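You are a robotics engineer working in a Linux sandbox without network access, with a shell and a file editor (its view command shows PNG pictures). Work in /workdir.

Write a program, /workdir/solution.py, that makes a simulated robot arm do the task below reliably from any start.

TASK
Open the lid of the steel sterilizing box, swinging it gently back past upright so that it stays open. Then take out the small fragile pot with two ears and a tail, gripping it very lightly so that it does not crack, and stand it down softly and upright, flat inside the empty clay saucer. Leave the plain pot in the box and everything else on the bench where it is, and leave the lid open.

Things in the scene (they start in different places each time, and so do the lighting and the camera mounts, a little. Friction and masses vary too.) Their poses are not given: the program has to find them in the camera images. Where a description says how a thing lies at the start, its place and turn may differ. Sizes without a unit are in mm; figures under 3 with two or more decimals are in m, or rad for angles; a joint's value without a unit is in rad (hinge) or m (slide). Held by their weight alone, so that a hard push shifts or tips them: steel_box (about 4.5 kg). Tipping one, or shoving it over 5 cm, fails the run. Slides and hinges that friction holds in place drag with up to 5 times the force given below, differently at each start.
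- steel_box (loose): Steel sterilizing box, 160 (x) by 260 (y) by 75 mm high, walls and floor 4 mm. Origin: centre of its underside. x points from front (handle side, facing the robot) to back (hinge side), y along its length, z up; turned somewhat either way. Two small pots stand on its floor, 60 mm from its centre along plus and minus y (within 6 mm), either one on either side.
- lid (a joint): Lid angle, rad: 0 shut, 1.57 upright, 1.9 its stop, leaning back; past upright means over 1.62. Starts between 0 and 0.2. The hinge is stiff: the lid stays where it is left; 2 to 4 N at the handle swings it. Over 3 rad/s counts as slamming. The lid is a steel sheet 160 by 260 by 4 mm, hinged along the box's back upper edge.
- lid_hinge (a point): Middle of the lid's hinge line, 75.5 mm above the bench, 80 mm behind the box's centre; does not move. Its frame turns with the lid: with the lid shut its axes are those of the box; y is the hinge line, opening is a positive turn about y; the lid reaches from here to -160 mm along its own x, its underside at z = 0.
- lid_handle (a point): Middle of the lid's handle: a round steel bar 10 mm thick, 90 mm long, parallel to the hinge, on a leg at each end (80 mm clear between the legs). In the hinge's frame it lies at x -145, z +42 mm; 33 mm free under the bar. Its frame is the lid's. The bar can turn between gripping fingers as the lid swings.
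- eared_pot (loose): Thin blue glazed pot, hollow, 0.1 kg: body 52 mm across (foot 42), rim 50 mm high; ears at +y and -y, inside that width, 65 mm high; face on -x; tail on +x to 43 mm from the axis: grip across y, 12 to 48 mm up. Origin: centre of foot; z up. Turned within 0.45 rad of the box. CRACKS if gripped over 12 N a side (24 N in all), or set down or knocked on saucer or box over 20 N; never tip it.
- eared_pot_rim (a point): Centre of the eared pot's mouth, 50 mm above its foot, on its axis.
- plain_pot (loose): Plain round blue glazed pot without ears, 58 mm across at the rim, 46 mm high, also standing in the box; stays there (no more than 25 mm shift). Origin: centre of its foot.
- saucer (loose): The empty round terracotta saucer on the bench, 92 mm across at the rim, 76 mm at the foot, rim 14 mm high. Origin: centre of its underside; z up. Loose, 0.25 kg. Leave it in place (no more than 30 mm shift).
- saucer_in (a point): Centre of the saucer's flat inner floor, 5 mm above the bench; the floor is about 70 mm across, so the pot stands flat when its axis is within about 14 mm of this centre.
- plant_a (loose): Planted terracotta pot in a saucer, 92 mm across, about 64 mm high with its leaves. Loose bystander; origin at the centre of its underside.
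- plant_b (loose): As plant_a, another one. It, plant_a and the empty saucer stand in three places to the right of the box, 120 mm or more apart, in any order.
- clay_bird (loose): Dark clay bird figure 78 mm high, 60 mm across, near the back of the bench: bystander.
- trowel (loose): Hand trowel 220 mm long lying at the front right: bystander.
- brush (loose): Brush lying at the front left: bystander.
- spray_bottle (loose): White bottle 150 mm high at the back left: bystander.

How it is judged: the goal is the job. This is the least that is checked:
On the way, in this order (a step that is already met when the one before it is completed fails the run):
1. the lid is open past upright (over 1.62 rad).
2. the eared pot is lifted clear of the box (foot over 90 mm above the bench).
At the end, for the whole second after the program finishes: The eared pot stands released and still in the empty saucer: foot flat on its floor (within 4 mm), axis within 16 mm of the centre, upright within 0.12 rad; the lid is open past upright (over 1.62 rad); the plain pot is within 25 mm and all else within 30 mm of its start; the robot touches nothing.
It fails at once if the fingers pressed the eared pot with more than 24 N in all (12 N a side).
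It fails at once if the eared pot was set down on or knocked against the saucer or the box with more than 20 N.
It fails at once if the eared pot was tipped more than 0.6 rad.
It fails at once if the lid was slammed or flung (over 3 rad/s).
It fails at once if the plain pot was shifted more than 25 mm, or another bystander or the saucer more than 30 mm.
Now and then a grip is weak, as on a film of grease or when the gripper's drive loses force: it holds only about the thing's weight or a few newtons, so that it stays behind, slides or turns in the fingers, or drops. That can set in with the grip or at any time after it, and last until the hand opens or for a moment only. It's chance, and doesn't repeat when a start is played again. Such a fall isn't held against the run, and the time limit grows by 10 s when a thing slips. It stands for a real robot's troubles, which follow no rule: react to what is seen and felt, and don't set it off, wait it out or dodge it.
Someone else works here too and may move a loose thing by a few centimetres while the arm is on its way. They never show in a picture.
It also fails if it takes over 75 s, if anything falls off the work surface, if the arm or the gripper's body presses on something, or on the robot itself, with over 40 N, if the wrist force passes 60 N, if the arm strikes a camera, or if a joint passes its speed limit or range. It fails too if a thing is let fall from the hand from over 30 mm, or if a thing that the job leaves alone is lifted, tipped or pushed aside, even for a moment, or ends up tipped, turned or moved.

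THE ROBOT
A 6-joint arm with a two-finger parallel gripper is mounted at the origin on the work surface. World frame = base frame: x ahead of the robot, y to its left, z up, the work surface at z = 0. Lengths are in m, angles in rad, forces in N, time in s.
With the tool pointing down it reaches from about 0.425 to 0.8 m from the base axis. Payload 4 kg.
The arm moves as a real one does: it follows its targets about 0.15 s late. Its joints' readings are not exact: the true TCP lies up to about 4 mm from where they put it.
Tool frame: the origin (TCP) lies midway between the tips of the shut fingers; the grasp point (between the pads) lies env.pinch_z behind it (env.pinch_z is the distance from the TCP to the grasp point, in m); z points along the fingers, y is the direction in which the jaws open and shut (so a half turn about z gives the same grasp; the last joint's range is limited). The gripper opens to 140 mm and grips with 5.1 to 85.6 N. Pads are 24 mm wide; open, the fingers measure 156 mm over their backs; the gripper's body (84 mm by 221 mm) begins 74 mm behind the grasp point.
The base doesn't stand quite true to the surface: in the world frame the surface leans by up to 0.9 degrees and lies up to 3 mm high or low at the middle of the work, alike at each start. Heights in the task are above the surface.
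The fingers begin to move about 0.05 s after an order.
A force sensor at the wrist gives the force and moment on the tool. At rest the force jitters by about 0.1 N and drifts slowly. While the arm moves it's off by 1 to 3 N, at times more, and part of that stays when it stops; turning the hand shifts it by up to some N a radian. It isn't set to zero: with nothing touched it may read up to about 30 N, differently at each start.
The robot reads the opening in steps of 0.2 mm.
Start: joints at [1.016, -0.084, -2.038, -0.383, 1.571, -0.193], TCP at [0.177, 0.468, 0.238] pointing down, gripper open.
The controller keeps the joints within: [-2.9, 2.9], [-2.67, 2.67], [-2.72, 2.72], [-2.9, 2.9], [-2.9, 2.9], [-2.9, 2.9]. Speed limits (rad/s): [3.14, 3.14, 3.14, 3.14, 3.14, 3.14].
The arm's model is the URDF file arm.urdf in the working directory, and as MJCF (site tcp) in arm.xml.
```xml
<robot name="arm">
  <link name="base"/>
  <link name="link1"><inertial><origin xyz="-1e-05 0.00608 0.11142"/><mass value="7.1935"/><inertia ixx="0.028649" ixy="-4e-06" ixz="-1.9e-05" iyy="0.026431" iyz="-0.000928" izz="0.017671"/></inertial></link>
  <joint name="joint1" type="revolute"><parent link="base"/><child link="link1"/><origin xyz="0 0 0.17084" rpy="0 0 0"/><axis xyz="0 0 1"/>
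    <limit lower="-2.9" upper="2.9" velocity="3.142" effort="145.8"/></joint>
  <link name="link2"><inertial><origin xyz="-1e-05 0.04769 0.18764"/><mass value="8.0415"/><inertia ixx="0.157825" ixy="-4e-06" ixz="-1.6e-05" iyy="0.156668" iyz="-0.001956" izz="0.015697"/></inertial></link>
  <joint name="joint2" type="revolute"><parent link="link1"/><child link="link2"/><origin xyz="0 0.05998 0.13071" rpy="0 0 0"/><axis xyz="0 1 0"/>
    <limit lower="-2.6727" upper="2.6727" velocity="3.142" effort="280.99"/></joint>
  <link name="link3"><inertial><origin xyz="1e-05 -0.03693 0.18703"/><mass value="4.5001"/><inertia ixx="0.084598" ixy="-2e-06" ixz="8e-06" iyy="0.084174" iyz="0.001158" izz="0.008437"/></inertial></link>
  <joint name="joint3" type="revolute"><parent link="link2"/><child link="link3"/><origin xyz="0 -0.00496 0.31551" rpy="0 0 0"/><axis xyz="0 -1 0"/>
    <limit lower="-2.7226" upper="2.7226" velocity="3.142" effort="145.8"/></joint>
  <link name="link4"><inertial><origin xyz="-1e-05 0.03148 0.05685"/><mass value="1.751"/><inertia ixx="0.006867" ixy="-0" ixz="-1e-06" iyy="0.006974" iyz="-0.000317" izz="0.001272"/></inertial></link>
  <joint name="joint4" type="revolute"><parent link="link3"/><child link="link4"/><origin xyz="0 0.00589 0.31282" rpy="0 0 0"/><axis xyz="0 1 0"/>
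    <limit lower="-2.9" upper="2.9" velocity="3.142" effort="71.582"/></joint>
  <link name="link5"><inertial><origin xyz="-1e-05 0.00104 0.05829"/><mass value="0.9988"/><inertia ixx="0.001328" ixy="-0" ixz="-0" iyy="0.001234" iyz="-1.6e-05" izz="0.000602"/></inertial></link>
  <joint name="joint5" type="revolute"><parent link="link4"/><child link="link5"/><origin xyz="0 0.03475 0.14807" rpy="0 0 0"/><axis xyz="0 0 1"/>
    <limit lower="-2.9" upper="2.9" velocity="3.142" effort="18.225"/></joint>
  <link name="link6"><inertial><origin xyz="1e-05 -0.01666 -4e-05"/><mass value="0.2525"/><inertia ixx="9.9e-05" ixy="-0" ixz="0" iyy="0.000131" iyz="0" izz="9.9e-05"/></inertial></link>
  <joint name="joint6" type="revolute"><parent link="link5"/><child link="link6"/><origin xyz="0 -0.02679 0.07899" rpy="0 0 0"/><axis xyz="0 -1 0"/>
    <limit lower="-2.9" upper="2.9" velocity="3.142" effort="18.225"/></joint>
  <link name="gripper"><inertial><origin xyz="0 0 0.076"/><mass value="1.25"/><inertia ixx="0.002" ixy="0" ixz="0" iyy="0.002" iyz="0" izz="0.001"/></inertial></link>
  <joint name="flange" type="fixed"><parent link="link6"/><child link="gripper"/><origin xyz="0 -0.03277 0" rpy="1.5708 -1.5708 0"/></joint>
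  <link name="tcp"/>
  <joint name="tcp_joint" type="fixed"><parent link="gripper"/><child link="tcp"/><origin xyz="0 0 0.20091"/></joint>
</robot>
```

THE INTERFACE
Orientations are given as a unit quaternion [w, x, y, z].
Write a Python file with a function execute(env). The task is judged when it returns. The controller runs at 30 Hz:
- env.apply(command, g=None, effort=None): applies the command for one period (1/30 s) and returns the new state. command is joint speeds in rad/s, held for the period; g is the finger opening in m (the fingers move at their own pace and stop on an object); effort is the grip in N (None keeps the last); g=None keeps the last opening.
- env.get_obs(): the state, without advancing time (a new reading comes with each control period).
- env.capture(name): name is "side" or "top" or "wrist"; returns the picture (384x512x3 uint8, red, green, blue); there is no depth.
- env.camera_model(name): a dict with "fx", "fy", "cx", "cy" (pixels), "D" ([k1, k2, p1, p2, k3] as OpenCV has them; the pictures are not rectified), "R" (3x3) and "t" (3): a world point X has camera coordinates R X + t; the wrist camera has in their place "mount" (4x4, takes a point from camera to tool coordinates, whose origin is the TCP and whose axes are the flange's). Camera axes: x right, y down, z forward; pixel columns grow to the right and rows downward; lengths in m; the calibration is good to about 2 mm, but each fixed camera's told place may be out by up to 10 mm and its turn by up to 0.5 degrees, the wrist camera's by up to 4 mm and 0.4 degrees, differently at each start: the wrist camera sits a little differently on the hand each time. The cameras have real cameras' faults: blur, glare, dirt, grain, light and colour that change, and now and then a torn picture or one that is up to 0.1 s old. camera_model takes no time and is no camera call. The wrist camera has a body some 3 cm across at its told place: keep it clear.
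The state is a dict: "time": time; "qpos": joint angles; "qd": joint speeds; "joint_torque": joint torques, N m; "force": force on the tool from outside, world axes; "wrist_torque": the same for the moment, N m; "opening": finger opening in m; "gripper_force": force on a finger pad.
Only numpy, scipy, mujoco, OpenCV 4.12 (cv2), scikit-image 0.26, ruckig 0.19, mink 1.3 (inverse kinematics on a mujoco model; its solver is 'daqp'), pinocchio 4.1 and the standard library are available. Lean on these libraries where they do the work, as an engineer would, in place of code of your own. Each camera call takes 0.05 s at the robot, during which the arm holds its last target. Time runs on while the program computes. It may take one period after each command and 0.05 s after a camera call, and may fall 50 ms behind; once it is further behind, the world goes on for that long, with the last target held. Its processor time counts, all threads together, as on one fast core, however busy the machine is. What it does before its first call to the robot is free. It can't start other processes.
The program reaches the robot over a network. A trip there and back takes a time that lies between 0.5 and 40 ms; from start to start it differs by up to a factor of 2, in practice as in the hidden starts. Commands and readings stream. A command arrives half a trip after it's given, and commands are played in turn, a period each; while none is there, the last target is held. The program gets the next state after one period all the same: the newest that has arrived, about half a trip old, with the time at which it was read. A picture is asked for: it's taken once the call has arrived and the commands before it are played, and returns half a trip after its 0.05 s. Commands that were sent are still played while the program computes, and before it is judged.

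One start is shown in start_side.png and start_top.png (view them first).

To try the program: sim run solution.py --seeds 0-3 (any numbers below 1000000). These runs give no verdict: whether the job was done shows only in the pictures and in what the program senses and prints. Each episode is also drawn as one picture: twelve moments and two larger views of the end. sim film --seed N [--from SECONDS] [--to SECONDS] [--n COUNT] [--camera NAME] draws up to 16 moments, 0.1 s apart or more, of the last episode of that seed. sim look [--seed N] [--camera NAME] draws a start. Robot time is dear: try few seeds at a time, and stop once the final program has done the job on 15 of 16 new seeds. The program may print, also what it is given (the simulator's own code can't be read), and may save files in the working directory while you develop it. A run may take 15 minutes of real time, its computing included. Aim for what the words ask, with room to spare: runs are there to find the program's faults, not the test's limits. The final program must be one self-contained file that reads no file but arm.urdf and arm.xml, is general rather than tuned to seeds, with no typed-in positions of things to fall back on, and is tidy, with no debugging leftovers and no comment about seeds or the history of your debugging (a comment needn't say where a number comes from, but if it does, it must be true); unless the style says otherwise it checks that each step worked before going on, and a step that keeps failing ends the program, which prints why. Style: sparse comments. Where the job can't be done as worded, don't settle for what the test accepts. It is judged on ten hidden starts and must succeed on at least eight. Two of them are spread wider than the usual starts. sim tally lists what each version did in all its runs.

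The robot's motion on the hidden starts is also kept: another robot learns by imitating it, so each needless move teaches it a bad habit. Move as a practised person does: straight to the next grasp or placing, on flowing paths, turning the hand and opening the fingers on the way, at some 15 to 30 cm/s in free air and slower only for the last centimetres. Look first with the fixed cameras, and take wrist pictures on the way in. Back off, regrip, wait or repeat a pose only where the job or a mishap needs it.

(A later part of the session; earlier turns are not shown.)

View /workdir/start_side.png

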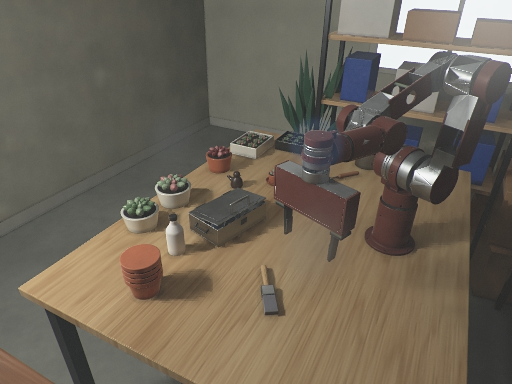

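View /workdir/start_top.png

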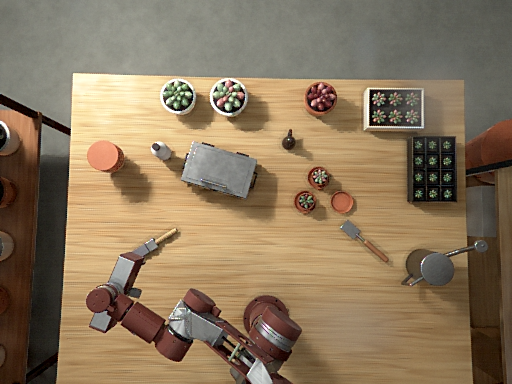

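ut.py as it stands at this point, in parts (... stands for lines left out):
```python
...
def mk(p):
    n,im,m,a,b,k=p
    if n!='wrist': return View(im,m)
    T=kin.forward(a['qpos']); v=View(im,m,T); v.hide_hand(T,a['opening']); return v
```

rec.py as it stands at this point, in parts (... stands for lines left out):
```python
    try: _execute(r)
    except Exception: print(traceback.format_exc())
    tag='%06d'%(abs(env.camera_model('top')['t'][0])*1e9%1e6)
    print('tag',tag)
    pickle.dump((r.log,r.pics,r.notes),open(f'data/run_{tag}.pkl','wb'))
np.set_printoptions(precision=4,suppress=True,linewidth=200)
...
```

```bash
cd /workdir; cat > job.py <<'E'


def ring(centre, radius, count=16):
    a = np.linspace(0, 2 * np.pi, count, endpoint=False)
    return centre + radius * np.stack([np.cos(a), np.sin(a), 0 * a], 1)


def box_points(box):
    """Points on the lid, its handle, the box's rim and its two carrying grips."""
    xs, ys = np.linspace(-BOX_X, BOX_X, 10), np.linspace(-BOX_Y, BOX_Y, 15)
    lid = [(x - BOX_X, y, 0) for x in xs for y in ys]
    lid += [(BAR_X, y, z) for y in (-0.045, 0, 0.045) for z in (0.02, BAR_Z)]
    body = [(x, side * y, BOX_H) for x in xs for side in (-1, 1) for y in (BOX_Y - 0.004, BOX_Y)]
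    body += [(side * (BOX_X - 0.002), y, BOX_H) for y in ys for side in (-1, 1)]
    body += [(x, side * (BOX_Y + 0.022), 0.05) for x in (-0.035, -0.012, 0.012, 0.035) for side in (-1, 1)]
    return np.concatenate([lid_to_world(box, lid), box_to_world(box, body)])


def clearance(pose, opening, points):
    """Least distance to the points from the two fingers, a held pot, the gripper's body, the camera and the wrist."""
    finger = opening / 2 + 0.005
    centres = np.array([(0, finger, -0.045), (0, -finger, -0.045), (0.008, 0, -0.012), (0, 0, -0.143),
                        (0.077, 0.0215, -0.182), (0, 0, -0.25)])
    halves = np.array([(0.012, 0.005, 0.045), (0.012, 0.005, 0.045), (0.035, 0.02, 0.03), (0.042, 0.111, 0.058),
                       (0.018, 0.018, 0.018), (0.045, 0.045, 0.05)])
    beyond = abs(((points - pose[:3]) @ hand_rotation(pose))[:, None] - centres) - halves
    return (np.linalg.norm(np.maximum(beyond, 0), axis=-1) + np.minimum(beyond.max(-1), 0)).min()


def handle_pose(box):
    """Jaws across the bar; the hand leans only where the arm's reach asks for it."""
    bar = lid_to_world(box, [BAR_X, 0, BAR_Z])
    lean = np.interp(np.hypot(*bar[:2]), [0.38, 0.47, 0.72, 0.82], [-0.25, 0, 0, 0.16])
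    pose = np.r_[bar, box[3] + np.pi / 2, -lean, 0]
    pose[:3] += BAR_DEPTH * hand_rotation(pose)[:, 2]
    return pose


class Failure(Exception):
    pass


class Job:
    """The box is (x, y, z, yaw, lid angle); pots and saucer are given by the centre of their foot."""

    def __init__(self, env):
        self.robot = Robot(env, Kinematics())
        self.box = self.box_from_side = self.saucer = None
        self.plants = []
        self.pot = self.plain = self.heading = None
        self.held = self.held_radius = None
        self.goal = None

    def run(self):
        self.retry("find the box and the empty saucer", self.survey)
        self.retry("open the lid", self.open_lid)
        self.retry("stand the eared pot in the saucer", self.move_pot)

    def retry(self, what, step, attempts=4):
        for _ in range(attempts):
            try:
                return step()
            except Failure as trouble:
                print(f"{self.robot.obs['time']:.1f} s: {trouble}")
        raise Failure(f"could not {what}")

    # Seeing

    def survey(self):
        top, side = self.robot.look("top"), self.robot.look("side")
        box, contrast = find_box([top, side])
        from_top, top_quality = fit_edges(top, box_edges, box, [0.015, 0.015, 0.001, 0.06, 0.01])
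        if top_quality > 0.55:
            box = from_top
        from_side, side_quality = fit_edges(side, box_edges, box, [0.015, 0.015, 0.002, 0.03, 0.05])
        dbg('survey', from_top, top_quality, from_side, side_quality, contrast)
        if contrast < 0.6 or max(top_quality, side_quality) < 0.45:
            raise Failure("no box in the fixed cameras' pictures")
        self.box_from_side = from_side
        self.box = np.r_[(box[:2] + from_side[:2]) / 2, 0, (box[3] + from_side[3]) / 2, np.clip(from_side[4], 0, 0.2)]

        def beside_box(grid):
            reach = np.hypot(grid[..., 0], grid[..., 1])
            return (reach > 0.36) & (reach < 0.82) & (grid[..., 1] < self.box[1] - 0.1)

        # The empty saucer is red all over; the two planted ones only at their edge.
        (centre, contrast), *plants = find_discs(top, redness, np.array([0.52, -0.2, SAUCER_H]), 0.34, 0.044, 3, beside_box)
        centre, radius, seen = fit_rim(top, redness, centre, SAUCER_R)
        dbg('saucer', centre, contrast, radius, seen, plants)
        if contrast < 0.05 or seen < 0.4 or abs(radius - SAUCER_R) > 0.007:
            raise Failure("no empty saucer in the top picture")
        self.saucer = centre * [1, 1, 0]
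        self.plants = [plant * [1, 1, 0] for plant, _ in plants]

    def see_box(self):
        """Update the box from a wrist picture. Returns how far its handle moved, or None if unseen."""
        fit, quality = refit_box(self.robot.look(), self.box)
        dbg('box', fit, quality)
        if quality < 0.55:
            return None
        before, change = handle_pose(self.box), fit[4] - self.box[4]
        self.box = np.r_[fit[:2], 0, fit[3], max(self.box[4] + change * (0.25 if abs(change) < 0.06 else 0.7), 0)]
        return np.linalg.norm(handle_pose(self.box)[:2] - before[:2])

    def see_lid(self, angles):
        """The lid's angle in a side picture, or None if unseen."""
        view = self.robot.look("side")
        fits = [fit_edges(view, box_edges, np.r_[place[:4], angle], [0.012, 0.012, 0.002, 0.02, 0.07],
                          [0.05, 0.05, 0.002, 0.05, 0.3])
                for angle in angles for place in (self.box_from_side, self.box)]
        fit, quality = max(fits, key=lambda fit: fit[1])
        dbg('lid', fit - np.r_[self.box_from_side[:4], 0], quality)
        return np.clip(fit[4], 0, 1.9) if quality > 0.5 else None

    def in_box(self, points, margin=0.0):
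        local = (points - self.box[:3]) @ rot_z(self.box[3])
        return (abs(local[..., 0]) < BOX_X + margin) & (abs(local[..., 1]) < BOX_Y + margin)

    def see_pots(self, view):
        """Update both pots from a wrist picture. Returns how far the eared one moved, or None if unsure."""
        fresh = self.held is None
        centre = np.r_[(self.box if fresh else self.pot)[:2], FLOOR_Z + POT_H]
        allowed = (lambda grid: self.in_box(grid, 0.015)) if fresh else None
        pots = []
        for rim, contrast in find_discs(view, blueness, centre, 0.16, POT_R, 2, allowed):
            rim, radius, seen = fit_rim(view, blueness, rim, POT_R)
            foot = rim - [0, 0, POT_H]
            heading, tail = find_tail(view, foot, self.box[3], 0.9 if fresh else np.pi)
            dbg('pot', foot, contrast, radius, seen, heading - self.box[3], tail)
            if contrast > 0.06 and seen > 0.45 and 0.019 < radius < 0.033:
                pots.append((tail / contrast, foot, heading))
        pots.sort(key=lambda pot: -pot[0])
        if not pots or pots[0][0] < 0.22 or (len(pots) == 2 and pots[1][0] > 0.5 * pots[0][0]):
            return None
        shift = np.inf if self.pot is None else np.linalg.norm(pots[0][1] - self.pot)
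        _, self.pot, self.heading = pots[0]
        if len(pots) == 2 and self.in_box(pots[1][1]):
            self.plain = pots[1][1]
        return shift

    def held_foot(self):
        return self.robot.tool[:3] @ np.r_[self.held, 1]

    def see_held(self, view):
        """Update the pot's place in the hand. Returns how far it has slid down since the last look."""
        tool, expected = view.tool, self.held_foot() + [0, 0, POT_H]
        (rim, contrast), = find_discs(view, blueness, expected, 0.02, POT_R, 1)
        rim, radius, seen = fit_rim(view, blueness, rim, POT_R)
        if contrast < 0.04 or seen < 0.4:
            dbg('held unseen', contrast, seen)
            return 0.0
        # A pot that has slid down looks smaller, and nearer to the point below the camera.
        sight, depth = (expected - view.eye)[:2], view.eye[2] - expected[2]
        by_place = sight @ sight / ((rim - view.eye)[:2] @ sight)
        scale = 1.0 if self.held_radius is None else (self.held_radius / radius + by_place) / 2
        dbg('held', contrast, radius, seen, (by_place - 1) * depth, (scale - 1) * depth, self.robot.obs['opening'], self.robot.obs['gripper_force'])
        if (scale - 1) * depth < 0.005:
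            scale = 1.0
        self.held_radius = self.held_radius or radius
        self.held = (view.eye + (rim - view.eye) * scale - [0, 0, POT_H] - tool[:3, 3]) @ tool[:3, :3]
        return (scale - 1) * depth

    def see_saucer(self, view, pot):
        """Update the saucer from a wrist picture. Returns how far it moved, or None if unseen."""
        view.hide(np.r_[ring(pot, 0.026), ring(pot + [0, 0, POT_H], 0.03)])
        best, centre = 0.3, None
        starts = find_discs(view, redness, self.saucer + [0, 0, SAUCER_H], 0.07, 0.044, 1)
        for start in [self.saucer + [0, 0, SAUCER_H]] + [start for start, contrast in starts if contrast > 0.04]:
            rim, radius, seen = fit_rim(view, redness, start, SAUCER_R)
            rgb, free = view.sample(view.project(np.array([ring(rim, r, 24) for r in (0.015, 0.028, 0.06)])))
            if free[:2].sum() < 3 or free[2].sum() < 3:
                empty = np.linalg.norm((rim - pot)[:2]) < 0.03
            else:
                empty = np.percentile(redness(rgb[:2][free[:2]]), 30) > np.median(redness(rgb[2][free[2]])) + 0.02
            dbg('saucer', rim, radius, seen, empty)
            if empty and seen > best and abs(radius - SAUCER_R) < 0.005:
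                best, centre = seen, rim * [1, 1, 0]
        if centre is None:
            return None
        shift, self.saucer = np.linalg.norm(centre - self.saucer), centre
        return shift

    # Planning

    def obstacles(self):
        points = [box_points(self.box)] + [ring(plant + [0, 0, 0.055], 0.035) for plant in self.plants]
        if self.plain is not None:
            points.append(ring(self.plain + [0, 0, 0.046], 0.029))
        return np.concatenate(points)

    def strain(self, pose, points):
        """Cost of a pose for nearing the joints' limits, or for its forearm nearing the points."""
        kin = self.robot.kin
        q, error = kin.inverse(pose, self.robot.q, 15)
        wrist, elbow = kin.data.body("link6").xpos, kin.data.body("link4").xpos
        forearm = elbow + np.linspace(-0.1, 1, 7)[:, None] * (wrist - elbow)
        gap = np.linalg.norm(points[:, None] - forearm, axis=-1).min() - 0.06
        return (1000 * error + 20 * max(abs(q[2]) - 2.56, 0.4 - abs(q[2]), 0) + 50 * max(abs(q[5]) - 2.7, 0)
                + 100 * max(0.015 - gap, 0))

    def best_option(self, options):
        """The cheapest of several (cost, pose, opening), counting nearness to obstacles and joint limits."""
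        points = self.obstacles()
        costs = [cost + 200 * max(0.012 - clearance(pose, opening, points), 0) for cost, pose, opening in options]
        best, choice = np.inf, None
        for k in np.argsort(costs)[:12]:
            if costs[k] >= best:
                break
            total = costs[k] + self.strain(options[k][1], points)
            if total < best:
                best, choice = total, options[k]
        dbg('best', best, choice[1:], clearance(choice[1], choice[2], points))
        return choice[1:]

    def plan_grasp(self):
        heading = self.heading - np.pi * np.round((self.heading - self.box[3]) / np.pi)
        options = []
        for turn in np.arange(-0.6, 0.61, 0.15):
            for lean in (0.04, POT_LEAN, 0.22, 0.32):
                pose = np.r_[self.pot + [0, 0, GRASP_Z], heading + turn, 0, lean]
                pose[:3] += self.robot.env.pinch_z * hand_rotation(pose)[:, 2]
                cost = abs(turn) + 2 * abs(lean - POT_LEAN)
                options += [(cost, pose, 0.08), (cost + 0.4, pose, 0.07)]
        self.goal, opening = self.best_option(options)
        self.robot.fingers(opening)

    def place_pose(self, yaw):
        pose = np.r_[self.saucer + [0, 0, 0.005], yaw, self.robot.pose[4:]]
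        pose[:3] -= hand_rotation(pose) @ self.held
        return pose

    # Moving

    def head_for(self, goal, z):
        """Start toward goal at height z, curving round the open lid if it is in the way."""
        robot, start, points = self.robot, self.robot.pose, box_points(self.box)

        def gaps(a, b, count=14):
            return (clearance(np.r_[pose[:2], z, pose[3:]], 0.06, points) for pose in np.linspace(a, b, count))

        margin = min(0.018, *gaps(start, goal, 2)) - 0.003

        def clear(a, b):
            return all(gap > margin for gap in gaps(a, b))

        if not clear(start, goal):
            vias = [np.r_[box_to_world(self.box, [x, y, 0]), yaw, start[4:]] for x in (0, -0.04, -0.08)
                    for y in (-0.2, -0.26, -0.32) for yaw in np.linspace(start[3], goal[3], 3)]
            vias.sort(key=lambda via: np.linalg.norm((via - start)[:2]) + np.linalg.norm((via - goal)[:2]))
            via = next((via for via in vias if clear(via, goal) and clear(start, via)), None)
            dbg('via', via)
            if via is None:
                self.rise(self.above_handle() + 0.03)
            else:
                robot.travel(via)
                robot.until(lambda: clear(robot.pose, goal))
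        robot.travel(goal)

    def rise(self, z):
        if self.robot.pose[2] < z:
            self.robot.level(z, 0.15)
            self.robot.until(lambda: self.robot.height.time_left < 0.15)

    def descend(self, z, speed, limit, exit_speed=0.0):
        """Lower the hand to z; stop and return False if it meets a force over limit on the way."""
        robot = self.robot
        robot.level(z, speed, exit_speed)
        rest = robot.force(8)[2]
        robot.until(lambda: robot.height.time_left < DT or robot.force()[2] - rest > limit)
        if robot.force()[2] - rest > limit:
            robot.halt()
            return False
        return True

    def line_up(self, look, tolerance, what):
        """Look and correct until a picture confirms where the hand is heading."""
        for _ in range(5):
            shift = look()
            if shift is not None and shift < tolerance:
                return
            self.robot.wait(0.1)
            self.robot.until(lambda: self.robot.plane.time_left < DT)
        raise Failure(f"{what} does not show clearly in the wrist camera")

    # The lid

    def above_handle(self):
        return lid_to_world(self.box, [(BAR_X, 0, BAR_Z), (-LID_LEN, 0, 0)])[:, 2].max() + 0.022

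    def open_lid(self):
        self.reach_handle()
        try:
            self.swing_lid()
        except Failure:
            self.release_handle()
            self.rise(self.above_handle())
            angle = self.see_lid(np.arange(self.box[4], max(self.box[4] - 0.8, -0.1), -0.15))
            self.box[4] = max(self.box[4] - 0.3, 0) if angle is None else angle
            raise
        self.release_handle()

    def aim_at_handle(self):
        shift = self.see_box()
        self.robot.travel(handle_pose(self.box))
        return shift

    def reach_handle(self):
        robot = self.robot
        self.rise(self.above_handle() - 0.005)
        robot.travel(handle_pose(self.box))
        robot.fingers(0.05 if self.box[4] < 0.4 else 0.034, 0.07)
        robot.step()
        if robot.plane.time_left > 1.2:
            robot.until(lambda: robot.plane.time_left < 0.8)
            self.aim_at_handle()
        robot.level(self.above_handle(), 0.13)
        robot.until(lambda: robot.plane.time_left < 0.1)
        self.line_up(self.aim_at_handle, 0.012, "the box")
        if not self.descend(handle_pose(self.box)[2], 0.1, 9):
            raise Failure("the fingers met something on the way down to the handle")
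        if (self.see_box() or 0) > 0.012:
            raise Failure("the box has been moved")
        robot.travel(handle_pose(self.box))

    def swing_lid(self):
        robot = self.robot
        robot.fingers(0.0, 0.08, HANDLE_GRIP)
        robot.wait(0.17)
        rest = robot.force(4)
        robot.until(lambda: robot.obs["gripper_force"] > 0.6 * HANDLE_GRIP or robot.obs["opening"] < 0.011, 1.0)
        robot.step()
        note('swing', rest, self.box.copy())
        for _ in range(3):
            self.follow_arc(rest)
            angle = self.see_lid([1.8, 1.65]) or self.see_lid([1.8, 1.5])
            if angle is None:
                return
            if angle > 1.72:
                self.box[4] = min(angle, LID_OPEN)
                return
            # The box slid back, so the hinge is further on than thought.
            bar = lid_to_world(self.box, [BAR_X, 0, BAR_Z])
            self.box[4] = angle
            self.box[:2] += (bar - lid_to_world(self.box, [BAR_X, 0, BAR_Z]))[:2]
        raise Failure("the lid does not go past upright")

    def follow_arc(self, rest):
        """Swing the handle round the hinge, steering the force on it so that the box does not slide."""
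        robot, box = self.robot, self.box
        angle = Axes([box[4]], [0.9], [1.6], [8])
        angle.aim([LID_OPEN])
        offset, drag = robot.pose - handle_pose(box), 0.0
        while angle.time_left > 0:
            angle.step()
            box[4] = angle.position[0]
            x, _, z = (robot.tool[:3] @ [0, 0, -BAR_DEPTH, 1] - lid_to_world(box, [0, 0, 0])) @ rot_z(box[3])
            bearing = np.arctan2(z, -x)
            inward, sideways, onward = (rot_z(box[3]) @ rot_y(bearing)).T
            push = rest - robot.force()
            drag += 0.2 * (push @ onward - drag)
            # Pulling away from the hinge early and pressing toward it late spares the box's friction on the bench.
            wanted = max(drag, 0) * np.interp(bearing, [0.3, 0.7, 1.05, 1.25, 1.5], [-0.25, -0.6, -0.5, 0, 0.7])
            gain = 0.0006 + 0.0008 * inward[2] ** 2
            offset[:3] += DT * (gain * (wanted - push @ inward) * inward - 0.0006 * (push @ sideways) * sideways)
            dbg2(bearing, box[4], push @ onward, push @ inward, wanted, offset[:3] @ rot_z(box[3]), robot.obs['opening'])
            robot.follow(handle_pose(box) + offset)
            if not 0.005 < robot.obs["opening"] < 0.016:
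                raise Failure("the handle is not in the fingers")
            if np.linalg.norm(push) > 35:
                raise Failure("the lid jams")

    def release_handle(self):
        self.robot.open_from_grip(max(0.024, self.robot.obs["opening"] + 0.006), 0.08)
        self.robot.wait(0.17)

    # The pot

    def move_pot(self):
        if self.pot is None:
            self.pick_out_pot()
        self.reach_pot()
        self.grip_pot()
        try:
            self.robot.watch = self.check_grip
            self.lift_pot()
            self.carry_pot()
            self.set_down()
        finally:
            self.robot.watch = None
            self.release_pot()
        self.check_result()

    def pick_out_pot(self):
        """Come back over the lid's edge, turning the hand, and tell the pots apart on the way."""
        robot, height = self.robot, self.above_handle()
        robot.level(height + 0.005)
        robot.until(lambda: robot.pose[2] > height - 0.025)
        robot.travel(np.r_[self.box[:4], 0, POT_LEAN])
        robot.wait(0.4)
        for _ in range(7):
            if self.see_pots(robot.look()) is not None:
                return
            robot.wait(0.25)
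        raise Failure("the eared pot cannot be told from the plain one")

    def aim_at_pot(self):
        shift = self.see_pots(self.robot.look())
        if shift is not None:
            self.plan_grasp()
            self.robot.travel(self.goal)
        return shift

    def check_lid(self):
        """Correct the open box's place from above it, and open the lid further if it has fallen short."""
        view = self.robot.look()
        fit, quality = refit_box(view, self.box, 0.06)
        dbg('open box', fit, quality)
        if quality > 0.7:
            self.box = np.r_[fit[:2], 0, fit[3:]]
        if self.see_pots(view) is not None:
            self.plan_grasp()
            self.robot.travel(self.goal)
        if self.box[4] < 1.68:
            self.open_lid()
            self.pot = None
            raise Failure("the lid had to be opened further")

    def reach_pot(self):
        robot = self.robot
        self.rise(HOVER_Z)
        self.plan_grasp()
        self.head_for(self.goal, robot.height.goal[0])
        robot.until(lambda: robot.plane.time_left < 0.55)
        robot.level(HOVER_Z)
        robot.until(lambda: robot.plane.time_left < DT)
        if self.held is None:
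            self.check_lid()
        robot.until(lambda: robot.pose[2] < HOVER_Z + 0.03)
        self.line_up(self.aim_at_pot, 0.008, "an upright eared pot")
        if not self.descend(self.goal[2], 0.1, 5):
            raise Failure("the fingers met something on the way down to the pot")

    def grip_pot(self):
        robot = self.robot
        robot.fingers(0.02, 0.05, POT_GRIP)
        robot.until(lambda: robot.obs["opening"] < 0.056, 1.2)
        robot.until(lambda: robot.obs["gripper_force"] > 0.7 * POT_GRIP, 0.3)
        note('grip')
        tool = robot.tool
        self.held, self.held_radius = (self.pot - tool[:3, 3]) @ tool[:3, :3], None
        if not 0.046 < robot.obs["opening"] < 0.056:
            self.release_pot()
            raise Failure("the fingers did not close on the pot's body")
        self.see_held(robot.look(hide_fingers=False))

    def check_grip(self):
        if self.robot.obs["opening"] > 0.046:
            self.pot = np.r_[self.held_foot()[:2], FLOOR_Z]
        if self.robot.obs["opening"] < 0.03:
            self.robot.brake()
            raise Failure("the pot slipped out of the fingers")

    def carry_height(self):
        return CARRY_Z + self.robot.tool[2, 3] - self.held_foot()[2]

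    def lift_pot(self):
        robot, start = self.robot, self.robot.pose
        robot.level(self.carry_height(), 0.15)
        robot.until(lambda: robot.pose[2] > start[2] + 0.035)
        if self.see_held(robot.look(hide_fingers=False)) > 0.009:
            robot.halt()
            self.touch_down(robot.tool[2, 3] - self.held_foot()[2] + FLOOR_Z)
            raise Failure("the pot slides in the fingers")
        robot.level(self.carry_height(), 0.15)

    def aim_at_saucer(self):
        robot = self.robot
        view = robot.look(hide_fingers=False)
        slid = self.see_held(view)
        if slid:
            robot.effort = POT_GRIP_FIRM
            robot.level(robot.height.goal[0] + slid, 0.15)
        view.hide_fingers(robot.obs["opening"])
        shift = self.see_saucer(view, self.held_foot())
        self.goal = self.place_pose(self.goal[3])
        robot.travel(self.goal)
        return shift

    def carry_pot(self):
        robot, start, height = self.robot, self.robot.pose, self.carry_height()
        yaw = start[3] + np.arctan2(self.saucer[1], self.saucer[0]) - np.arctan2(start[1], start[0])
        self.goal, _ = self.best_option([(0.3 * abs(turn), self.place_pose(yaw + turn), 0.072)
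                                         for turn in np.arange(-2.4, 2.41, 0.3)])
        robot.until(lambda: robot.pose[2] > height - 0.04)
        self.head_for(self.goal, height)
        robot.until(lambda: robot.plane.time_left < 0.8)
        self.aim_at_saucer()
        robot.until(lambda: robot.plane.time_left < 0.45)
        robot.level(self.goal[2] + 0.03, 0.15)
        robot.until(lambda: robot.plane.time_left < DT and robot.pose[2] < self.goal[2] + 0.06)

    def touch_down(self, z):
        """Lower the pot, creeping the last millimetres about z, until the wrist feels it stand."""
        robot = self.robot
        if robot.pose[2] > z + 0.012 and not self.descend(z + 0.007, 0.1, 5, -CREEP):
            return
        lowest, felt = max(z - 0.015, 0.015), []
        while robot.pose[2] > lowest + 0.0005:
            robot.level(lowest, CREEP)
            robot.step()
            felt.append(robot.force(1)[2])
            rest = np.median(felt[-12:-3]) if len(felt) > 5 else robot.force(12)[2]
            if robot.force()[2] - rest > 1.8:
                robot.halt()
                robot.wait(0.1)
                dbg('touch', robot.tool[2, 3] - z, robot.force()[2] - rest)
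                if robot.force()[2] - rest > 1.3:
                    return

    def set_down(self):
        robot = self.robot
        for _ in range(3):
            try:
                self.line_up(self.aim_at_saucer, 0.008, "the saucer")
            except Failure:
                self.touch_down(self.goal[2])
                raise
            self.touch_down(self.goal[2])
            note('touch')
            if robot.tool[2, 3] < self.goal[2] + 0.008:
                return
            self.rise(self.goal[2] + 0.04)
        self.touch_down(self.goal[2])

    def release_pot(self):
        self.robot.open_from_grip(0.072, 0.06)
        self.robot.until(lambda: self.robot.obs["opening"] > 0.064, 1.5)

    def check_result(self):
        robot = self.robot
        robot.level(HOVER_Z + 0.015, 0.15)
        robot.until(lambda: robot.height.time_left < DT)
        for _ in range(4):
            view = robot.look()
            rim, radius, seen = fit_rim(view, blueness, self.pot + [0, 0, POT_H], POT_R)
            if seen > 0.5:
                self.pot = rim - [0, 0, POT_H]
                self.see_saucer(view, self.pot)
                dbg('result', self.pot - self.saucer, radius, seen)
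                if np.linalg.norm((self.pot - self.saucer)[:2]) < 0.012:
                    return
        raise Failure("the pot does not stand in the middle of the saucer")


def execute(env):
    job = Job(env)
    try:
        job.run()
        print("Done: the lid is open and the eared pot stands in the saucer.")
    except Failure as trouble:
        print(f"Stopped: {trouble}.")
E
python - <<'E'
s=open('mot.py').read()
s=s.replace("BAR_DEPTH, HANDLE_GRIP, LID_OPEN = 0.021, 16.0, 1.83\nGRASP_Z, POT_GRIP, POT_LEAN, CARRY_Z = 0.029, 6.0, 0.12, 0.11\n",
"BAR_DEPTH, HANDLE_GRIP, LID_OPEN = 0.021, 16.0, 1.84\nGRASP_Z, POT_LEAN, POT_GRIP, POT_GRIP_FIRM = 0.029, 0.12, 6.0, 8.0\nHOVER_Z, CARRY_Z, CREEP = 0.092, 0.11, 0.012\n")
a=s.index("    def halt"); b=s.index("    def follow")
s=s[:a]+'''    def open_from_grip(self, opening, speed):
        self.opening = self.obs["opening"]
        self.fingers(opening, speed)

    def halt(self):
        """Stop at the height where the hand is now, not where it was still heading."""
        self.height.hold([self.tool[2, 3]])

    def brake(self):
        for axes in (self.plane, self.height):
            axes.aim(axes.position + 0.25 * np.array(axes.state.current_velocity))

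'''+s[b:]
s=s.replace('''        self.forces.append(np.array(self.obs["force"]))
''','''        self.forces.append(np.array(self.obs["force"]))
        if self.watch:
            self.watch()
''').replace('''        self.forces = [np''','''        self.watch = None
        self.forces = [np''')
a=s.index("    def look")
s=s[:a]+'''    def look(self, name="wrist", hide_fingers=True):
        if name != "wrist":
            return View(self.env.capture(name), self.cameras[name])
        self.obs = self.env.get_obs()
        view = View(self.env.capture(name), self.cameras[name], self.tool)
        if hide_fingers:
            view.hide_fingers(self.obs["opening"])
        return view
'''
open('mot.py','w').write(s)

s=open('vis.py').read()
a=s.index("    def hide_hand"); b=s.index("    def sample")
s=s[:a]+'''    def hide_fingers(self, opening):
        outline = ((-0.003, 0), (0.010, 0), (-0.003, -0.09), (0.019, -0.09))
        for side in (-1, 1):
            finger = [(x, side * (opening / 2 + y), z, 1) for x in (-0.015, 0.015) for y, z in outline]
            slide = [(x, side * (opening / 2 + y), -0.09, 1) for x in (0, 0.019) for y in (0, 0.07)]
            self.hide(finger @ self.tool[:3].T)
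            self.hide(slide @ self.tool[:3].T)

'''+s[b:]
s=s.replace("        self.model = model\n","        self.model, self.tool = model, tool\n")
s=s.replace("-pose[:3, :3].T @ pose[:3, 3]\n","-pose[:3, :3].T @ pose[:3, 3]\n            self.free[BODY_ROW:] = 0\n")
s=s.replace("SAUCER_R, SAUCER_H = 0.046, 0.014","SAUCER_R, SAUCER_H, FLOOR_Z = 0.046, 0.014, 0.004\nBODY_ROW = 260  # the gripper's body fills the wrist picture from this row down")
s=s.replace("def plan(self, centre, half, step, z):","def plan(self, centre, half, step):").replace("np.full_like(x, z)","np.full_like(x, centre[2])")
s=s.replace("def find_discs(view, tint, centre, half, z, radius,","def find_discs(view, tint, centre, half, radius,").replace("half + 1.6 * radius, step, z)","half + 1.6 * radius, step)")
a=s.index("def box_candidates"); b=s.index("def segment")
s=s[:a]+'''def find_box(views):
    """Rough pose and contrast of the greyest lid-sized rectangle on the bench ahead of the robot."""
    centre, half, step, yaws = np.array([0.55, 0.1, 0.09]), 0.3, 0.008, np.arange(-1, 1.01, 0.1)
    grey = 0
    for view in views:
        rgb, seen, grid = view.plan(centre, half + 0.17, step)
        warm = warmth(rgb)
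        seen &= rgb.min(-1) < 250
        wood = max(np.percentile(warm[seen], 65), 0.05) if seen.any() else 1
        grey = grey + np.clip(1 - 2 * warm / wood, -1, 1) * seen
    x, y = np.mgrid[-25:26, -25:26] * step
    scores = []
    for yaw in yaws:
        u, v = x * np.cos(yaw) + y * np.sin(yaw), y * np.cos(yaw) - x * np.sin(yaw)
        out = np.maximum(abs(u) - BOX_X, abs(v) - BOX_Y)
        lid, border = out < 0, (out > 0) & (out < 0.035)
        scores.append(cv2.filter2D(grey.astype(np.float32), -1, lid / lid.sum() - 0.7 * border / border.sum()))
    scores = np.where(abs(grid - centre).max(-1) > half, -np.inf, scores)
    k, i, j = np.unravel_index(scores.argmax(), scores.shape)
    return np.r_[grid[i, j, :2], 0, yaws[k], 0.1], scores[k, i, j]


'''+s[b:]
a=s.index("def fit_edges"); b=s.index("def refit_box")
s=s[:a]+'''def fit_edges(view, edges, guess, spread, prior=None):
    """Fit a wire model by random search, then robust least squares. Also returns the share of its edges found."""
    rng = np.random.default_rng(0)
    state, spread = np.array(guess, float), np.array(spread, float)
    prior = spread if prior is None else np.array(prior, float)
    for scale in (1.0, 0.25):
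        strength, shift = edge_profiles(view, edges(state, view.eye), state, spread * scale)
        count, width = strength.shape
        if count < 8:
            return state, 0.0
        best, cov = np.zeros(len(state)), np.diag((spread * scale) ** 2)
        for draws, blur in ((1500, 1.5), (500, 1.0), (300, 0.7), (300, 0.5)):
            tries = best + rng.standard_normal((draws, len(state))) @ np.linalg.cholesky(cov).T
            tries[0] = best
            table = cv2.GaussianBlur(strength, (9, 1), blur * max(scale, 0.6))
            index = np.clip(tries @ shift.T + width / 2, 0, width - 1).astype(np.int32)
            score = table.ravel()[index + np.arange(count) * width].mean(1)
            score -= 0.005 * (((state + tries - guess) / prior) ** 2).sum(1)
            elite = tries[np.argsort(-score)[:20]]
            best = elite[0]
            cov = 0.7 * (elite - best).T @ (elite - best) / len(elite) + np.diag((spread * 0.01) ** 2)
        state = state + best
    for _ in range(2):
        strength, shift = edge_profiles(view, edges(state, view.eye), state, spread * 0)
        rows = np.arange(len(strength))
        peak = (strength[:, 3:8] - 0.02 * np.arange(-2, 3) ** 2).argmax(1) + 3
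        left, top, right = (strength[rows, peak + k] for k in (-1, 0, 1))
        offset = peak - 5 + np.clip((left - right) / (2 * np.minimum(left + right - 2 * top, -1e-3)), -1, 1)
        found = (top > 0.3) & (top >= np.maximum(left, right))
        change = np.zeros(len(state))
        for _ in range(4):
            weight = found * top / (1 + ((offset - shift @ change) / 0.6) ** 2) / 2
            change = np.linalg.solve(shift.T * weight @ shift + np.diag(prior ** -2),
                                     shift.T * weight @ offset + (guess - state) / prior ** 2)
        state = state + change
    return state, np.sum(found & (abs(offset - shift @ change) < 1)) / max(len(found), 40)


'''+s[b:]
s=s.replace("fit_edges([view], box_edges","fit_edges(view, box_edges")
open('vis.py','w').write(s)
s=open('ut.py').read().replace("v.hide_hand(T,a['opening'])","v.hide_fingers(a['opening'])"); open('ut.py','w').write(s)
s=open('rec.py').read().replace("    print('tag',tag)","""    A=np.array([n[2:7] for n in r.notes if n[0]=='arc']+[[0]*5]); m=(A[:,0]>1.1)&(A[:,0]<1.7)
    print('tag',tag,'drag',A[m,2].mean().round(1),'max grip',max(l[3]['gripper_force'] for l in r.log if l[3]['opening']>.04))""")
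open('rec.py','w').write(s)
E
cat vis.py mot.py job.py rec.py > dev.py; sim run dev.py --seeds 2-7 | cut -c1-190
```

```text
seed 2: ran (18.71 s, 0.12 s of it while the program computed)
  peaks (forces smoothed over 0.04 s; joint_speed as a share of its limit): {'wrist_N': 14.13, 'joint_speed': 0.51}
  printed:
    0.00 survey [ 0.6141  0.2052  0.     -0.28    0.0998] 0.6974 [ 0.6143  0.2149 -0.0006 -0.2776  0.102 ] 0.7637 2.4482
    0.00 saucer [ 0.5501 -0.3945  0.014 ] 0.1525 0.0458 1.0 [(array([ 0.6135, -0.2   ,  0.014 ]), np.float32(0.073224604)), (array([ 0.4485, -0.1175,  0.014 ]), np.float32(0.072798245))]
    1.58 box [ 0.6058  0.1999 -0.0001 -0.2989  0.1054] 0.8068
    2.35 box [ 0.6053  0.1983  0.0004 -0.2934  0.1129] 0.9194
    3.18 box [ 0.6056  0.1982  0.0004 -0.2874  0.1245] 0.8596
    6.58 lid [-0.0005 -0.0007  0.0001 -0.0019  1.8202] 0.859
    7.72 pot [0.6244 0.2552 0.004 ] 0.1634 0.0291 1.0 0.05 0.0088
    7.72 pot [0.5886 0.1385 0.004 ] 0.1596 0.0247 0.8333 -0.25 0.098
    7.72 best 0.0004 (array([ 0.5898,  0.1378,  0.0216, -0.5374,  0.    ,  0.12  ]), 0.08) 0.0143
    9.12 open box [ 0.6002  0.2004  0.0018 -0.2813  1.8483] 0.7905
    9.12 pot [0.5827 0.144  0.004 ] 0.168 0.0247 1.0 -0.45 0.0625
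    9.12 pot [0.6235 0.2624 0.004 ] 0.0992 0.0257 0.4333 0.5 0.016
    9.12 best 0.0001 (array([ 0.5837,  0.1431,  0.0216, -0.7313,  0.    ,  0.12  ]), 0.08) 0.0153
    9.64 pot [0.5815 0.1452 0.004 ] 0.1641 0.0252 1.0 -0.4 0.096
    9.64 pot [0.6522 0.3184 0.004 ] 0.0534 0.0261 0.2333 0.7 0.003
    9.64 best 0.0004 (array([ 0.5826,  0.1444,  0.0216, -0.6813,  0.    ,  0.12  ]), 0.08) 0.0198
    11.54 held 0.0644 0.0254 0.65 -0.0028 0.0 0.0514 6.4351
    12.07 held 0.1324 0.0251 0.7 0.0003 0.0012 0.0514 6.0051
    12.07 best 0.0003 (array([ 0.5514, -0.3971,  0.0229, -1.5463,  0.    ,  0.12  ]), 0.072) 0.1184
    12.34 via [ 0.5447  0.0082  0.     -0.6813  0.      0.12  ]
    14.18 held 0.1884 0.0251 0.7167 0.0044 0.0032 0.0514 6.0629
    14.18 saucer [ 0.5359 -0.3918  0.014 ] 0.0466 0.9833 True
    14.18 saucer [ 0.5359 -0.3918  0.014 ] 0.0466 0.9833 True
    15.07 held 0.2275 0.0252 0.8 0.0004 0.0008 0.0514 6.0642
    15.07 saucer [ 0.5364 -0.3909  0.014 ] 0.046 0.5 True
    15.07 saucer [ 0.5364 -0.3909  0.014 ] 0.046 0.5 True
    16.14 touch 0.0071 4.028
    17.34 saucer [ 0.5364 -0.3902  0.014 ] 0.0463 0.4833 False
    17.34 result [0.0021 0.0025 0.004 ] 0.0263 0.9833
    Done: the lid is open and the eared pot stands in the saucer.
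    tag 364283 drag 9.1 max grip 6.435056196146434
seed 3: ran (19.52 s, 0.07 s of it while the program computed)
  peaks (forces smoothed over 0.04 s; joint_speed as a share of its limit): {'wrist_N': 14.23, 'joint_speed': 0.51}
  printed:
    0.00 survey [ 0.472   0.1026  0.0001 -0.2221  0.1014] 0.7712 [ 0.4772  0.0997  0.0001 -0.223   0.0941] 0.5659 2.0065
    0.00 saucer [ 0.5253 -0.3316  0.014 ] 0.1361 0.0453 0.9833 [(array([ 0.6025, -0.1285,  0.014 ]), np.float32(0.07277579)), (array([ 0.476, -0.178,  0.014]), np.float32(0.054297894))]
    1.52 box [ 0.475   0.1119  0.0004 -0.2261  0.1102] 0.5962
    2.25 box [ 0.4731  0.1103  0.0039 -0.2225  0.1112] 0.8361
    3.15 box [ 0.4737  0.1098  0.0039 -0.2193  0.1407] 0.9643
    6.55 lid [-0.0008 -0.0011  0.001  -0.009   1.8934] 0.8654
    7.68 pot [0.4801 0.1654 0.004 ] 0.2689 0.024 1.0 0.35 0.0323
    7.68 pot [0.4583 0.0396 0.004 ] 0.2097 0.023 0.9833 0.9 0.0372
    8.02 pot [0.48   0.1648 0.004 ] 0.2656 0.0238 1.0 0.2 0.0109
    8.02 pot [0.4254 0.2278 0.004 ] 0.1137 0.0265 0.6167 0.3 0.0104
    8.35 pot [0.4801 0.1655 0.004 ] 0.2594 0.0238 1.0 0.15 0.0134
    8.35 pot [0.4253 0.2318 0.004 ] 0.1147 0.0253 0.55 0.2 0.0062
    8.68 pot [0.4806 0.1673 0.004 ] 0.249 0.0236 0.75 0.1 0.0062
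    8.68 pot [0.4585 0.0444 0.004 ] 0.2191 0.0222 0.7167 -0.2 0.1331
    8.68 best 0.3501 (array([ 0.4606,  0.043 ,  0.0218, -0.5693,  0.    ,  0.22  ]), 0.08) 0.0123
    9.65 open box [ 0.47    0.1092  0.0033 -0.213   1.857 ] 0.7766
    9.65 pot [0.4573 0.0477 0.004 ] 0.2491 0.0216 1.0 -0.35 0.1295
    9.65 pot [0.5503 0.2204 0.004 ] 0.0865 0.0263 0.6 0.8 0.0271
    10.12 pot [0.4575 0.0464 0.004 ] 0.2356 0.0217 1.0 -0.35 0.1327
    10.12 pot [0.5339 0.2199 0.004 ] 0.0755 0.0268 0.1667 0.9 0.0157
    10.12 best 0.0013 (array([ 0.4586,  0.0456,  0.0216, -0.563 ,  0.    ,  0.12  ]), 0.08) 0.0126
    12.02 held 0.2089 0.0259 0.75 -0.0045 0.0 0.0512 6.5554
    12.55 held 0.2094 0.0259 0.75 0.0009 0.0004 0.0512 6.0041
    12.55 best 0.0089 (array([ 0.5261, -0.3345,  0.0228, -1.2253,  0.    ,  0.12  ]), 0.072) 0.0907
    12.82 via [ 0.4277 -0.0863  0.     -0.563   0.      0.12  ]
    14.35 held 0.4197 0.0266 0.7333 0.0009 -0.0019 0.0512 6.0027
    14.35 saucer [ 0.5261 -0.3233  0.014 ] 0.0461 1.0 True
    14.35 saucer [ 0.526  -0.3232  0.014 ] 0.0462 1.0 True
    15.25 held 0.4517 0.0267 0.75 0.0009 -0.002 0.0512 6.0035
    15.25 saucer [ 0.5233 -0.3222  0.014 ] 0.0463 0.4833 True
    15.25 saucer [ 0.5232 -0.3223  0.014 ] 0.0463 0.4833 True
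    16.88 touch 0.0006 5.7789
    18.15 saucer [ 0.5231 -0.3189  0.014 ] 0.0464 0.5333 True
    18.15 saucer [ 0.5232 -0.3192  0.014 ] 0.0463 0.5833 True
    18.15 result [ 0.0013 -0.0028  0.004 ] 0.0273 0.9667
    Done: the lid is open and the eared pot stands in the saucer.
    tag 228032 drag 8.4 max grip 6.55540090343095
seed 4: ran (19.17 s, 0.12 s of it while the program computed)
  peaks (forces smoothed over 0.04 s; joint_speed as a share of its limit): {'wrist_N': 10.21, 'joint_speed': 0.53}
  printed:
    0.00 survey [ 0.5139  0.204   0.     -0.5459  0.1018] 0.8243 [ 0.5153  0.2135 -0.0005 -0.5324  0.144 ] 0.544 1.9894
    0.00 saucer [ 0.5397 -0.1732  0.014 ] 0.1597 0.0449 1.0 [(array([ 0.564 , -0.0295,  0.014 ]), np.float32(0.07233321)), (array([0.4155, 0.075 , 0.014 ]), np.float32(0.053809505))]
    1.29 box [ 0.5229  0.2056 -0.0024 -0.5393  0.1503] 0.8152
    2.09 box [ 0.5226  0.2029  0.0006 -0.5404  0.1512] 0.8525
    2.89 box [ 0.5234  0.2026 -0.0007 -0.5338  0.1588] 0.8421
    6.26 lid [ 0.0014  0.0001 -0.0008  0.0036  1.7928] 0.8269
    7.38 pot [0.5545 0.2479 0.004 ] 0.2672 0.0236 1.0 0.4 0.011
    7.38 pot [0.4939 0.1441 0.004 ] 0.2105 0.0214 0.9167 0.1 0.0553
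    7.38 best 0.3012 (array([ 0.495 ,  0.1432,  0.0216, -0.7338,  0.    ,  0.12  ]), 0.08) 0.0121
    8.75 open box [ 0.5212  0.2008  0.0024 -0.5327  1.842 ] 0.7619
    8.75 pot [0.4929 0.149  0.004 ] 0.2279 0.0212 1.0 -0.3 0.1038
    8.75 pot [0.5499 0.2529 0.004 ] 0.202 0.0255 0.5 -0.9 0.0082
    8.75 best 0.0005 (array([ 0.4939,  0.148 ,  0.0216, -0.8327,  0.    ,  0.12  ]), 0.08) 0.0174
    9.27 pot [0.4917 0.1485 0.004 ] 0.2486 0.0215 1.0 -0.3 0.1221
    9.27 pot [0.5526 0.2445 0.004 ] 0.1514 0.0259 0.3667 -0.9 -0.0
    9.27 best 0.0006 (array([ 0.4927,  0.1475,  0.0216, -0.8327,  0.    ,  0.12  ]), 0.08) 0.0162
    11.16 held 0.2498 0.0259 0.65 -0.0103 0.0 0.0514 6.4557
    11.69 held 0.2588 0.0263 0.6667 -0.0005 -0.0015 0.0514 6.0063
    11.69 best 0.0017 (array([ 0.539 , -0.1788,  0.0231, -1.4341, -0.    ,  0.12  ]), 0.072) 0.0749
    11.95 via [ 0.3892 -0.0232  0.     -0.8327 -0.      0.12  ]
    13.38 held 0.4443 0.0258 0.8167 0.0132 0.0069 0.0514 6.0045
    13.38 saucer [ 0.5517 -0.1741  0.014 ] 0.0451 0.9833 True
    13.38 saucer [ 0.5517 -0.1742  0.014 ] 0.0451 0.9833 True
    14.38 held 0.4927 0.0271 0.75 0.0014 -0.0028 0.0512 8.0089
    14.38 saucer [ 0.5491 -0.176   0.014 ] 0.0453 0.5 True
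    14.38 saucer [ 0.5493 -0.1776  0.014 ] 0.0442 0.5333 True
    16.55 touch -0.0065 5.2684
    17.82 saucer [ 0.5493 -0.1754  0.014 ] 0.0446 0.55 True
    17.82 saucer [ 0.6098 -0.1171  0.014 ] 0.046 0.0 False
    17.82 result [ 0.0002 -0.0033  0.004 ] 0.0265 0.9833
    Done: the lid is open and the eared pot stands in the saucer.
    tag 673842 drag 5.4 max grip 8.010335440437757
seed 5: ran (19.41 s, 0.12 s of it while the program computed)
  peaks (forces smoothed over 0.04 s; joint_speed as a share of its limit): {'wrist_N': 14.85, 'joint_speed': 0.59}
  printed:
    0.00 survey [ 0.4229  0.2849  0.0001 -0.2262  0.0991] 0.7162 [ 0.4247  0.2836 -0.0001 -0.2119  0.1313] 0.7473 2.2664
    0.00 saucer [ 0.672  -0.2066  0.014 ] 0.1642 0.0445 1.0 [(array([ 0.4815, -0.277 ,  0.014 ]), np.float32(0.051054146)), (array([ 0.4925, -0.145 ,  0.014 ]), np.float32(0.046270948))]
    0.85 box [ 0.4285  0.2894 -0.0013 -0.2214  0.1357] 0.8026
    1.65 box [ 0.4275  0.2866  0.0019 -0.2195  0.1258] 0.8361
    2.45 box [ 0.4275  0.2858  0.0022 -0.2177  0.1291] 0.875
    5.82 lid [ 0.0006  0.0001 -0.0006  0.0069  1.8349] 0.8654
    6.94 pot [0.4142 0.2294 0.004 ] 0.2778 0.0237 1.0 0.4 0.0316
    6.94 pot [0.4355 0.3401 0.004 ] 0.2381 0.0215 1.0 -0.3 0.1065
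    6.94 best 0.0001 (array([ 0.4367,  0.3394,  0.0216, -0.5177,  0.    ,  0.12  ]), 0.08) 0.0187
    8.37 open box [ 0.4295  0.2787  0.0058 -0.2112  1.8393] 0.8151
    8.37 pot [0.4118 0.226  0.004 ] 0.2677 0.0248 1.0 0.8 0.0159
    8.37 pot [0.4349 0.3381 0.004 ] 0.261 0.0214 1.0 -0.45 0.1357
    8.37 best 0.0002 (array([ 0.436 ,  0.3372,  0.0216, -0.6612,  0.    ,  0.12  ]), 0.08) 0.0164
    8.89 pot [0.4317 0.3403 0.004 ] 0.2573 0.0233 1.0 -0.45 0.1886
    8.89 pot [0.4107 0.2237 0.004 ] 0.2549 0.0271 1.0 0.85 0.0213
    8.89 best 0.0003 (array([ 0.4328,  0.3394,  0.0216, -0.6612,  0.    ,  0.12  ]), 0.08) 0.0136
    10.79 held 0.2888 0.0255 0.9667 0.0143 0.0 0.0512 6.5728
    11.32 held 0.2905 0.0254 0.95 0.0001 0.0005 0.0512 6.0024
    11.32 best 0.0001 (array([ 0.6725, -0.2025,  0.0229, -1.6246, -0.    ,  0.12  ]), 0.072) 0.06
    11.59 via [ 0.375   0.0245  0.     -0.6612 -0.      0.12  ]
    14.16 held 0.4674 0.0255 0.8167 -0.0046 -0.0023 0.0512 6.0009
    14.16 saucer [ 0.6772 -0.2127  0.014 ] 0.0457 1.0 True
    14.16 saucer [ 0.6771 -0.2126  0.014 ] 0.0457 1.0 True
    15.12 held 0.462 0.0258 0.85 0.0024 0.0002 0.0512 6.0025
    15.12 saucer [ 0.6747 -0.213   0.014 ] 0.0459 0.4833 True
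    15.12 saucer [ 0.6747 -0.213   0.014 ] 0.046 0.4833 True
    16.77 touch -0.0007 4.2
    18.04 saucer [ 0.6757 -0.211   0.014 ] 0.0453 0.5333 True
    18.04 saucer [ 0.6756 -0.2112  0.014 ] 0.0453 0.55 True
    18.04 result [ 0.0001 -0.0007  0.004 ] 0.0265 0.9833
    Done: the lid is open and the eared pot stands in the saucer.
    tag 312323 drag 8.9 max grip 6.572809052149751
seed 6: ran (19.29 s, 0.1 s of it while the program computed)
  peaks (forces smoothed over 0.04 s; joint_speed as a share of its limit): {'wrist_N': 14.03, 'joint_speed': 0.53}
  printed:
    0.00 survey [ 0.588   0.1076  0.0001 -0.5274  0.1022] 0.7797 [ 0.5936  0.1079  0.0003 -0.5241  0.1815] 0.7692 2.4834
    0.00 saucer [ 0.5936 -0.2722  0.014 ] 0.1808 0.045 0.9667 [(array([ 0.641, -0.09 ,  0.014]), np.float32(0.0619859)), (array([ 0.4815, -0.1615,  0.014 ]), np.float32(0.050464887))]
    1.71 box [ 0.5932  0.1118  0.0027 -0.5338  0.1573] 0.7667
    2.47 box [ 0.5924  0.1099  0.0052 -0.5285  0.175 ] 0.8361
    3.27 box [ 0.5928  0.1092  0.0046 -0.5248  0.1909] 0.8929
    6.59 lid [ 0.0009  0.0006  0.0009 -0.0152  1.8647] 0.8654
    7.69 pot [0.5609 0.0496 0.004 ] 0.2091 0.024 1.0 0.4 0.0305
    7.69 pot [0.628  0.1557 0.004 ] 0.1058 0.0255 0.9 -0.3 0.0098
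    8.03 pot [0.6278 0.1546 0.004 ] 0.1494 0.0251 1.0 -0.15 0.0275
    8.03 pot [0.5832 0.2357 0.004 ] 0.0905 0.0282 0.5667 0.6 0.0123
    8.36 pot [0.6271 0.156  0.004 ] 0.1425 0.0249 0.9833 -0.15 0.0355
    8.36 pot [ 0.573  -0.0221  0.004 ] 0.0831 0.026 0.4667 0.15 -0.0005
    8.36 best 0.0031 (array([ 0.6282,  0.1551,  0.0216, -0.6748,  0.    ,  0.12  ]), 0.08) 0.0173
    9.22 open box [ 0.589   0.1077  0.0058 -0.5165  1.8436] 0.7034
    9.22 pot [0.6237 0.1604 0.004 ] 0.1762 0.022 1.0 -0.15 0.0585
    9.22 pot [0.5588 0.0517 0.004 ] 0.1314 0.0251 1.0 0.35 0.0189
    9.22 best 0.0919 (array([ 0.6248,  0.1596,  0.0216, -0.6665,  0.    ,  0.12  ]), 0.08) 0.0115
    9.74 pot [0.6255 0.1602 0.004 ] 0.1915 0.0247 0.9667 -0.15 0.0773
    9.74 pot [0.558  0.0524 0.004 ] 0.1398 0.0298 1.0 0.55 0.0132
    9.74 best 0.106 (array([ 0.6266,  0.1594,  0.0216, -0.6665,  0.    ,  0.12  ]), 0.08) 0.0115
    11.64 held 0.1641 0.0268 0.7333 -0.0063 0.0 0.0514 6.4324
    12.17 held 0.1617 0.0268 0.7333 -0.0001 -0.0001 0.0514 6.003
    12.17 best 0.0 (array([ 0.5952, -0.2761,  0.0228, -1.3456, -0.    ,  0.12  ]), 0.072) 0.0693
    12.43 via [ 0.4606 -0.1184  0.     -0.6665 -0.      0.12  ]
    14.23 held 0.2035 0.0263 0.7333 0.0041 0.0035 0.0514 6.0005
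    14.23 saucer [ 0.5936 -0.2679  0.014 ] 0.0463 1.0 True
    14.23 saucer [ 0.5936 -0.2679  0.014 ] 0.0463 1.0 True
    15.16 held 0.2402 0.0264 0.75 0.0002 0.0013 0.0514 6.003
    15.16 saucer [ 0.5906 -0.2653  0.014 ] 0.0465 0.4833 True
    15.16 saucer [ 0.5907 -0.2653  0.014 ] 0.0465 0.4833 True
    16.69 touch 0.0016 4.7367
    17.93 saucer [ 0.5893 -0.2647  0.014 ] 0.0464 0.4833 True
    17.93 result [ 0.0018 -0.0003  0.004 ] 0.0269 0.9833
    Done: the lid is open and the eared pot stands in the saucer.
    tag 691365 drag 8.6 max grip 6.432414589376094
seed 7: ran (18.45 s, 0.06 s of it while the program computed)
  peaks (forces smoothed over 0.04 s; joint_speed as a share of its limit): {'wrist_N': 16.01, 'joint_speed': 0.47}
  printed:
    0.00 survey [ 0.6196  0.153   0.     -0.1969  0.102 ] 0.6974 [ 0.623   0.1618 -0.0003 -0.1948  0.151 ] 0.7363 2.3105
    0.00 saucer [ 0.445  -0.3581  0.014 ] 0.152 0.045 1.0 [(array([ 0.564 , -0.0075,  0.014 ]), np.float32(0.05717845)), (array([ 0.5805, -0.1285,  0.014 ]), np.float32(0.053089824))]
    1.71 box [ 0.6209  0.156   0.0007 -0.2072  0.1544] 0.7381
    2.47 box [ 0.62    0.154   0.0027 -0.2021  0.1522] 0.8525
    3.26 box [ 0.6199  0.1535  0.0028 -0.2007  0.1676] 0.8214
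    6.62 lid [-0.0003  0.0015  0.0001 -0.0011  1.8175] 0.8462
    7.74 pot [0.6299 0.2118 0.004 ] 0.243 0.0239 1.0 0.15 0.0164
    7.74 pot [0.6077 0.0877 0.004 ] 0.2109 0.021 1.0 0.4 0.1037
    7.74 best 0.4008 (array([0.609 , 0.088 , 0.0216, 0.1993, 0.    , 0.12  ]), 0.07) 0.0125
    8.73 open box [ 0.6153  0.1514 -0.001  -0.1941  1.8588] 0.8468
    8.73 pot [0.6065 0.0928 0.004 ] 0.2256 0.0216 1.0 0.25 0.1307
    8.73 pot [0.6276 0.2157 0.004 ] 0.1718 0.0241 1.0 -0.9 0.0037
    8.73 best 0.0002 (array([0.6078, 0.0929, 0.0216, 0.0559, 0.    , 0.12  ]), 0.08) 0.0159
    9.22 pot [0.6059 0.0932 0.004 ] 0.2314 0.0219 1.0 0.25 0.14
    9.22 pot [0.6274 0.2164 0.004 ] 0.1947 0.0237 1.0 -0.05 -0.0047
    9.22 best 0.0004 (array([0.6073, 0.0933, 0.0216, 0.0559, 0.    , 0.12  ]), 0.08) 0.0158
    11.12 held 0.1135 0.0248 0.8333 0.0016 0.0 0.0514 6.4816
    11.65 held 0.2085 0.0247 0.8167 -0.0007 -0.0001 0.0514 6.0036
    11.65 best 0.0002 (array([ 0.4447, -0.3594,  0.0228, -0.774 , -0.    ,  0.12  ]), 0.072) 0.1241
    13.48 held 0.366 0.0257 0.7167 -0.0002 -0.0029 0.0514 6.0027
    13.48 saucer [ 0.4407 -0.357   0.014 ] 0.0464 1.0 True
    13.48 saucer [ 0.4407 -0.357   0.014 ] 0.0464 1.0 True
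    14.42 held 0.3266 0.0257 0.6833 0.0019 -0.0019 0.0514 6.0033
    14.42 saucer [ 0.4392 -0.3543  0.014 ] 0.0461 0.4 True
    14.42 saucer [ 0.4392 -0.3544  0.014 ] 0.0461 0.4 True
    15.85 touch 0.0029 6.625
    17.08 saucer [ 0.4389 -0.353   0.014 ] 0.0462 0.5333 False
    17.08 result [0.     0.0014 0.004 ] 0.0271 0.9667
    Done: the lid is open and the eared pot stands in the saucer.
    tag 398304 drag 6.0 max grip 6.481609262609709
seed 2 drawn, picture: /workdir/pics/film_28_2.png
seed 3 drawn, picture: /workdir/pics/film_28_3.png
seed 4 drawn, picture: /workdir/pics/film_28_4.png
seed 5 drawn, picture: /workdir/pics/film_28_5.png
seed 6 drawn, picture: /workdir/pics/film_28_6.png
seed 7 drawn, picture: /workdir/pics/film_28_7.png
6 run
```

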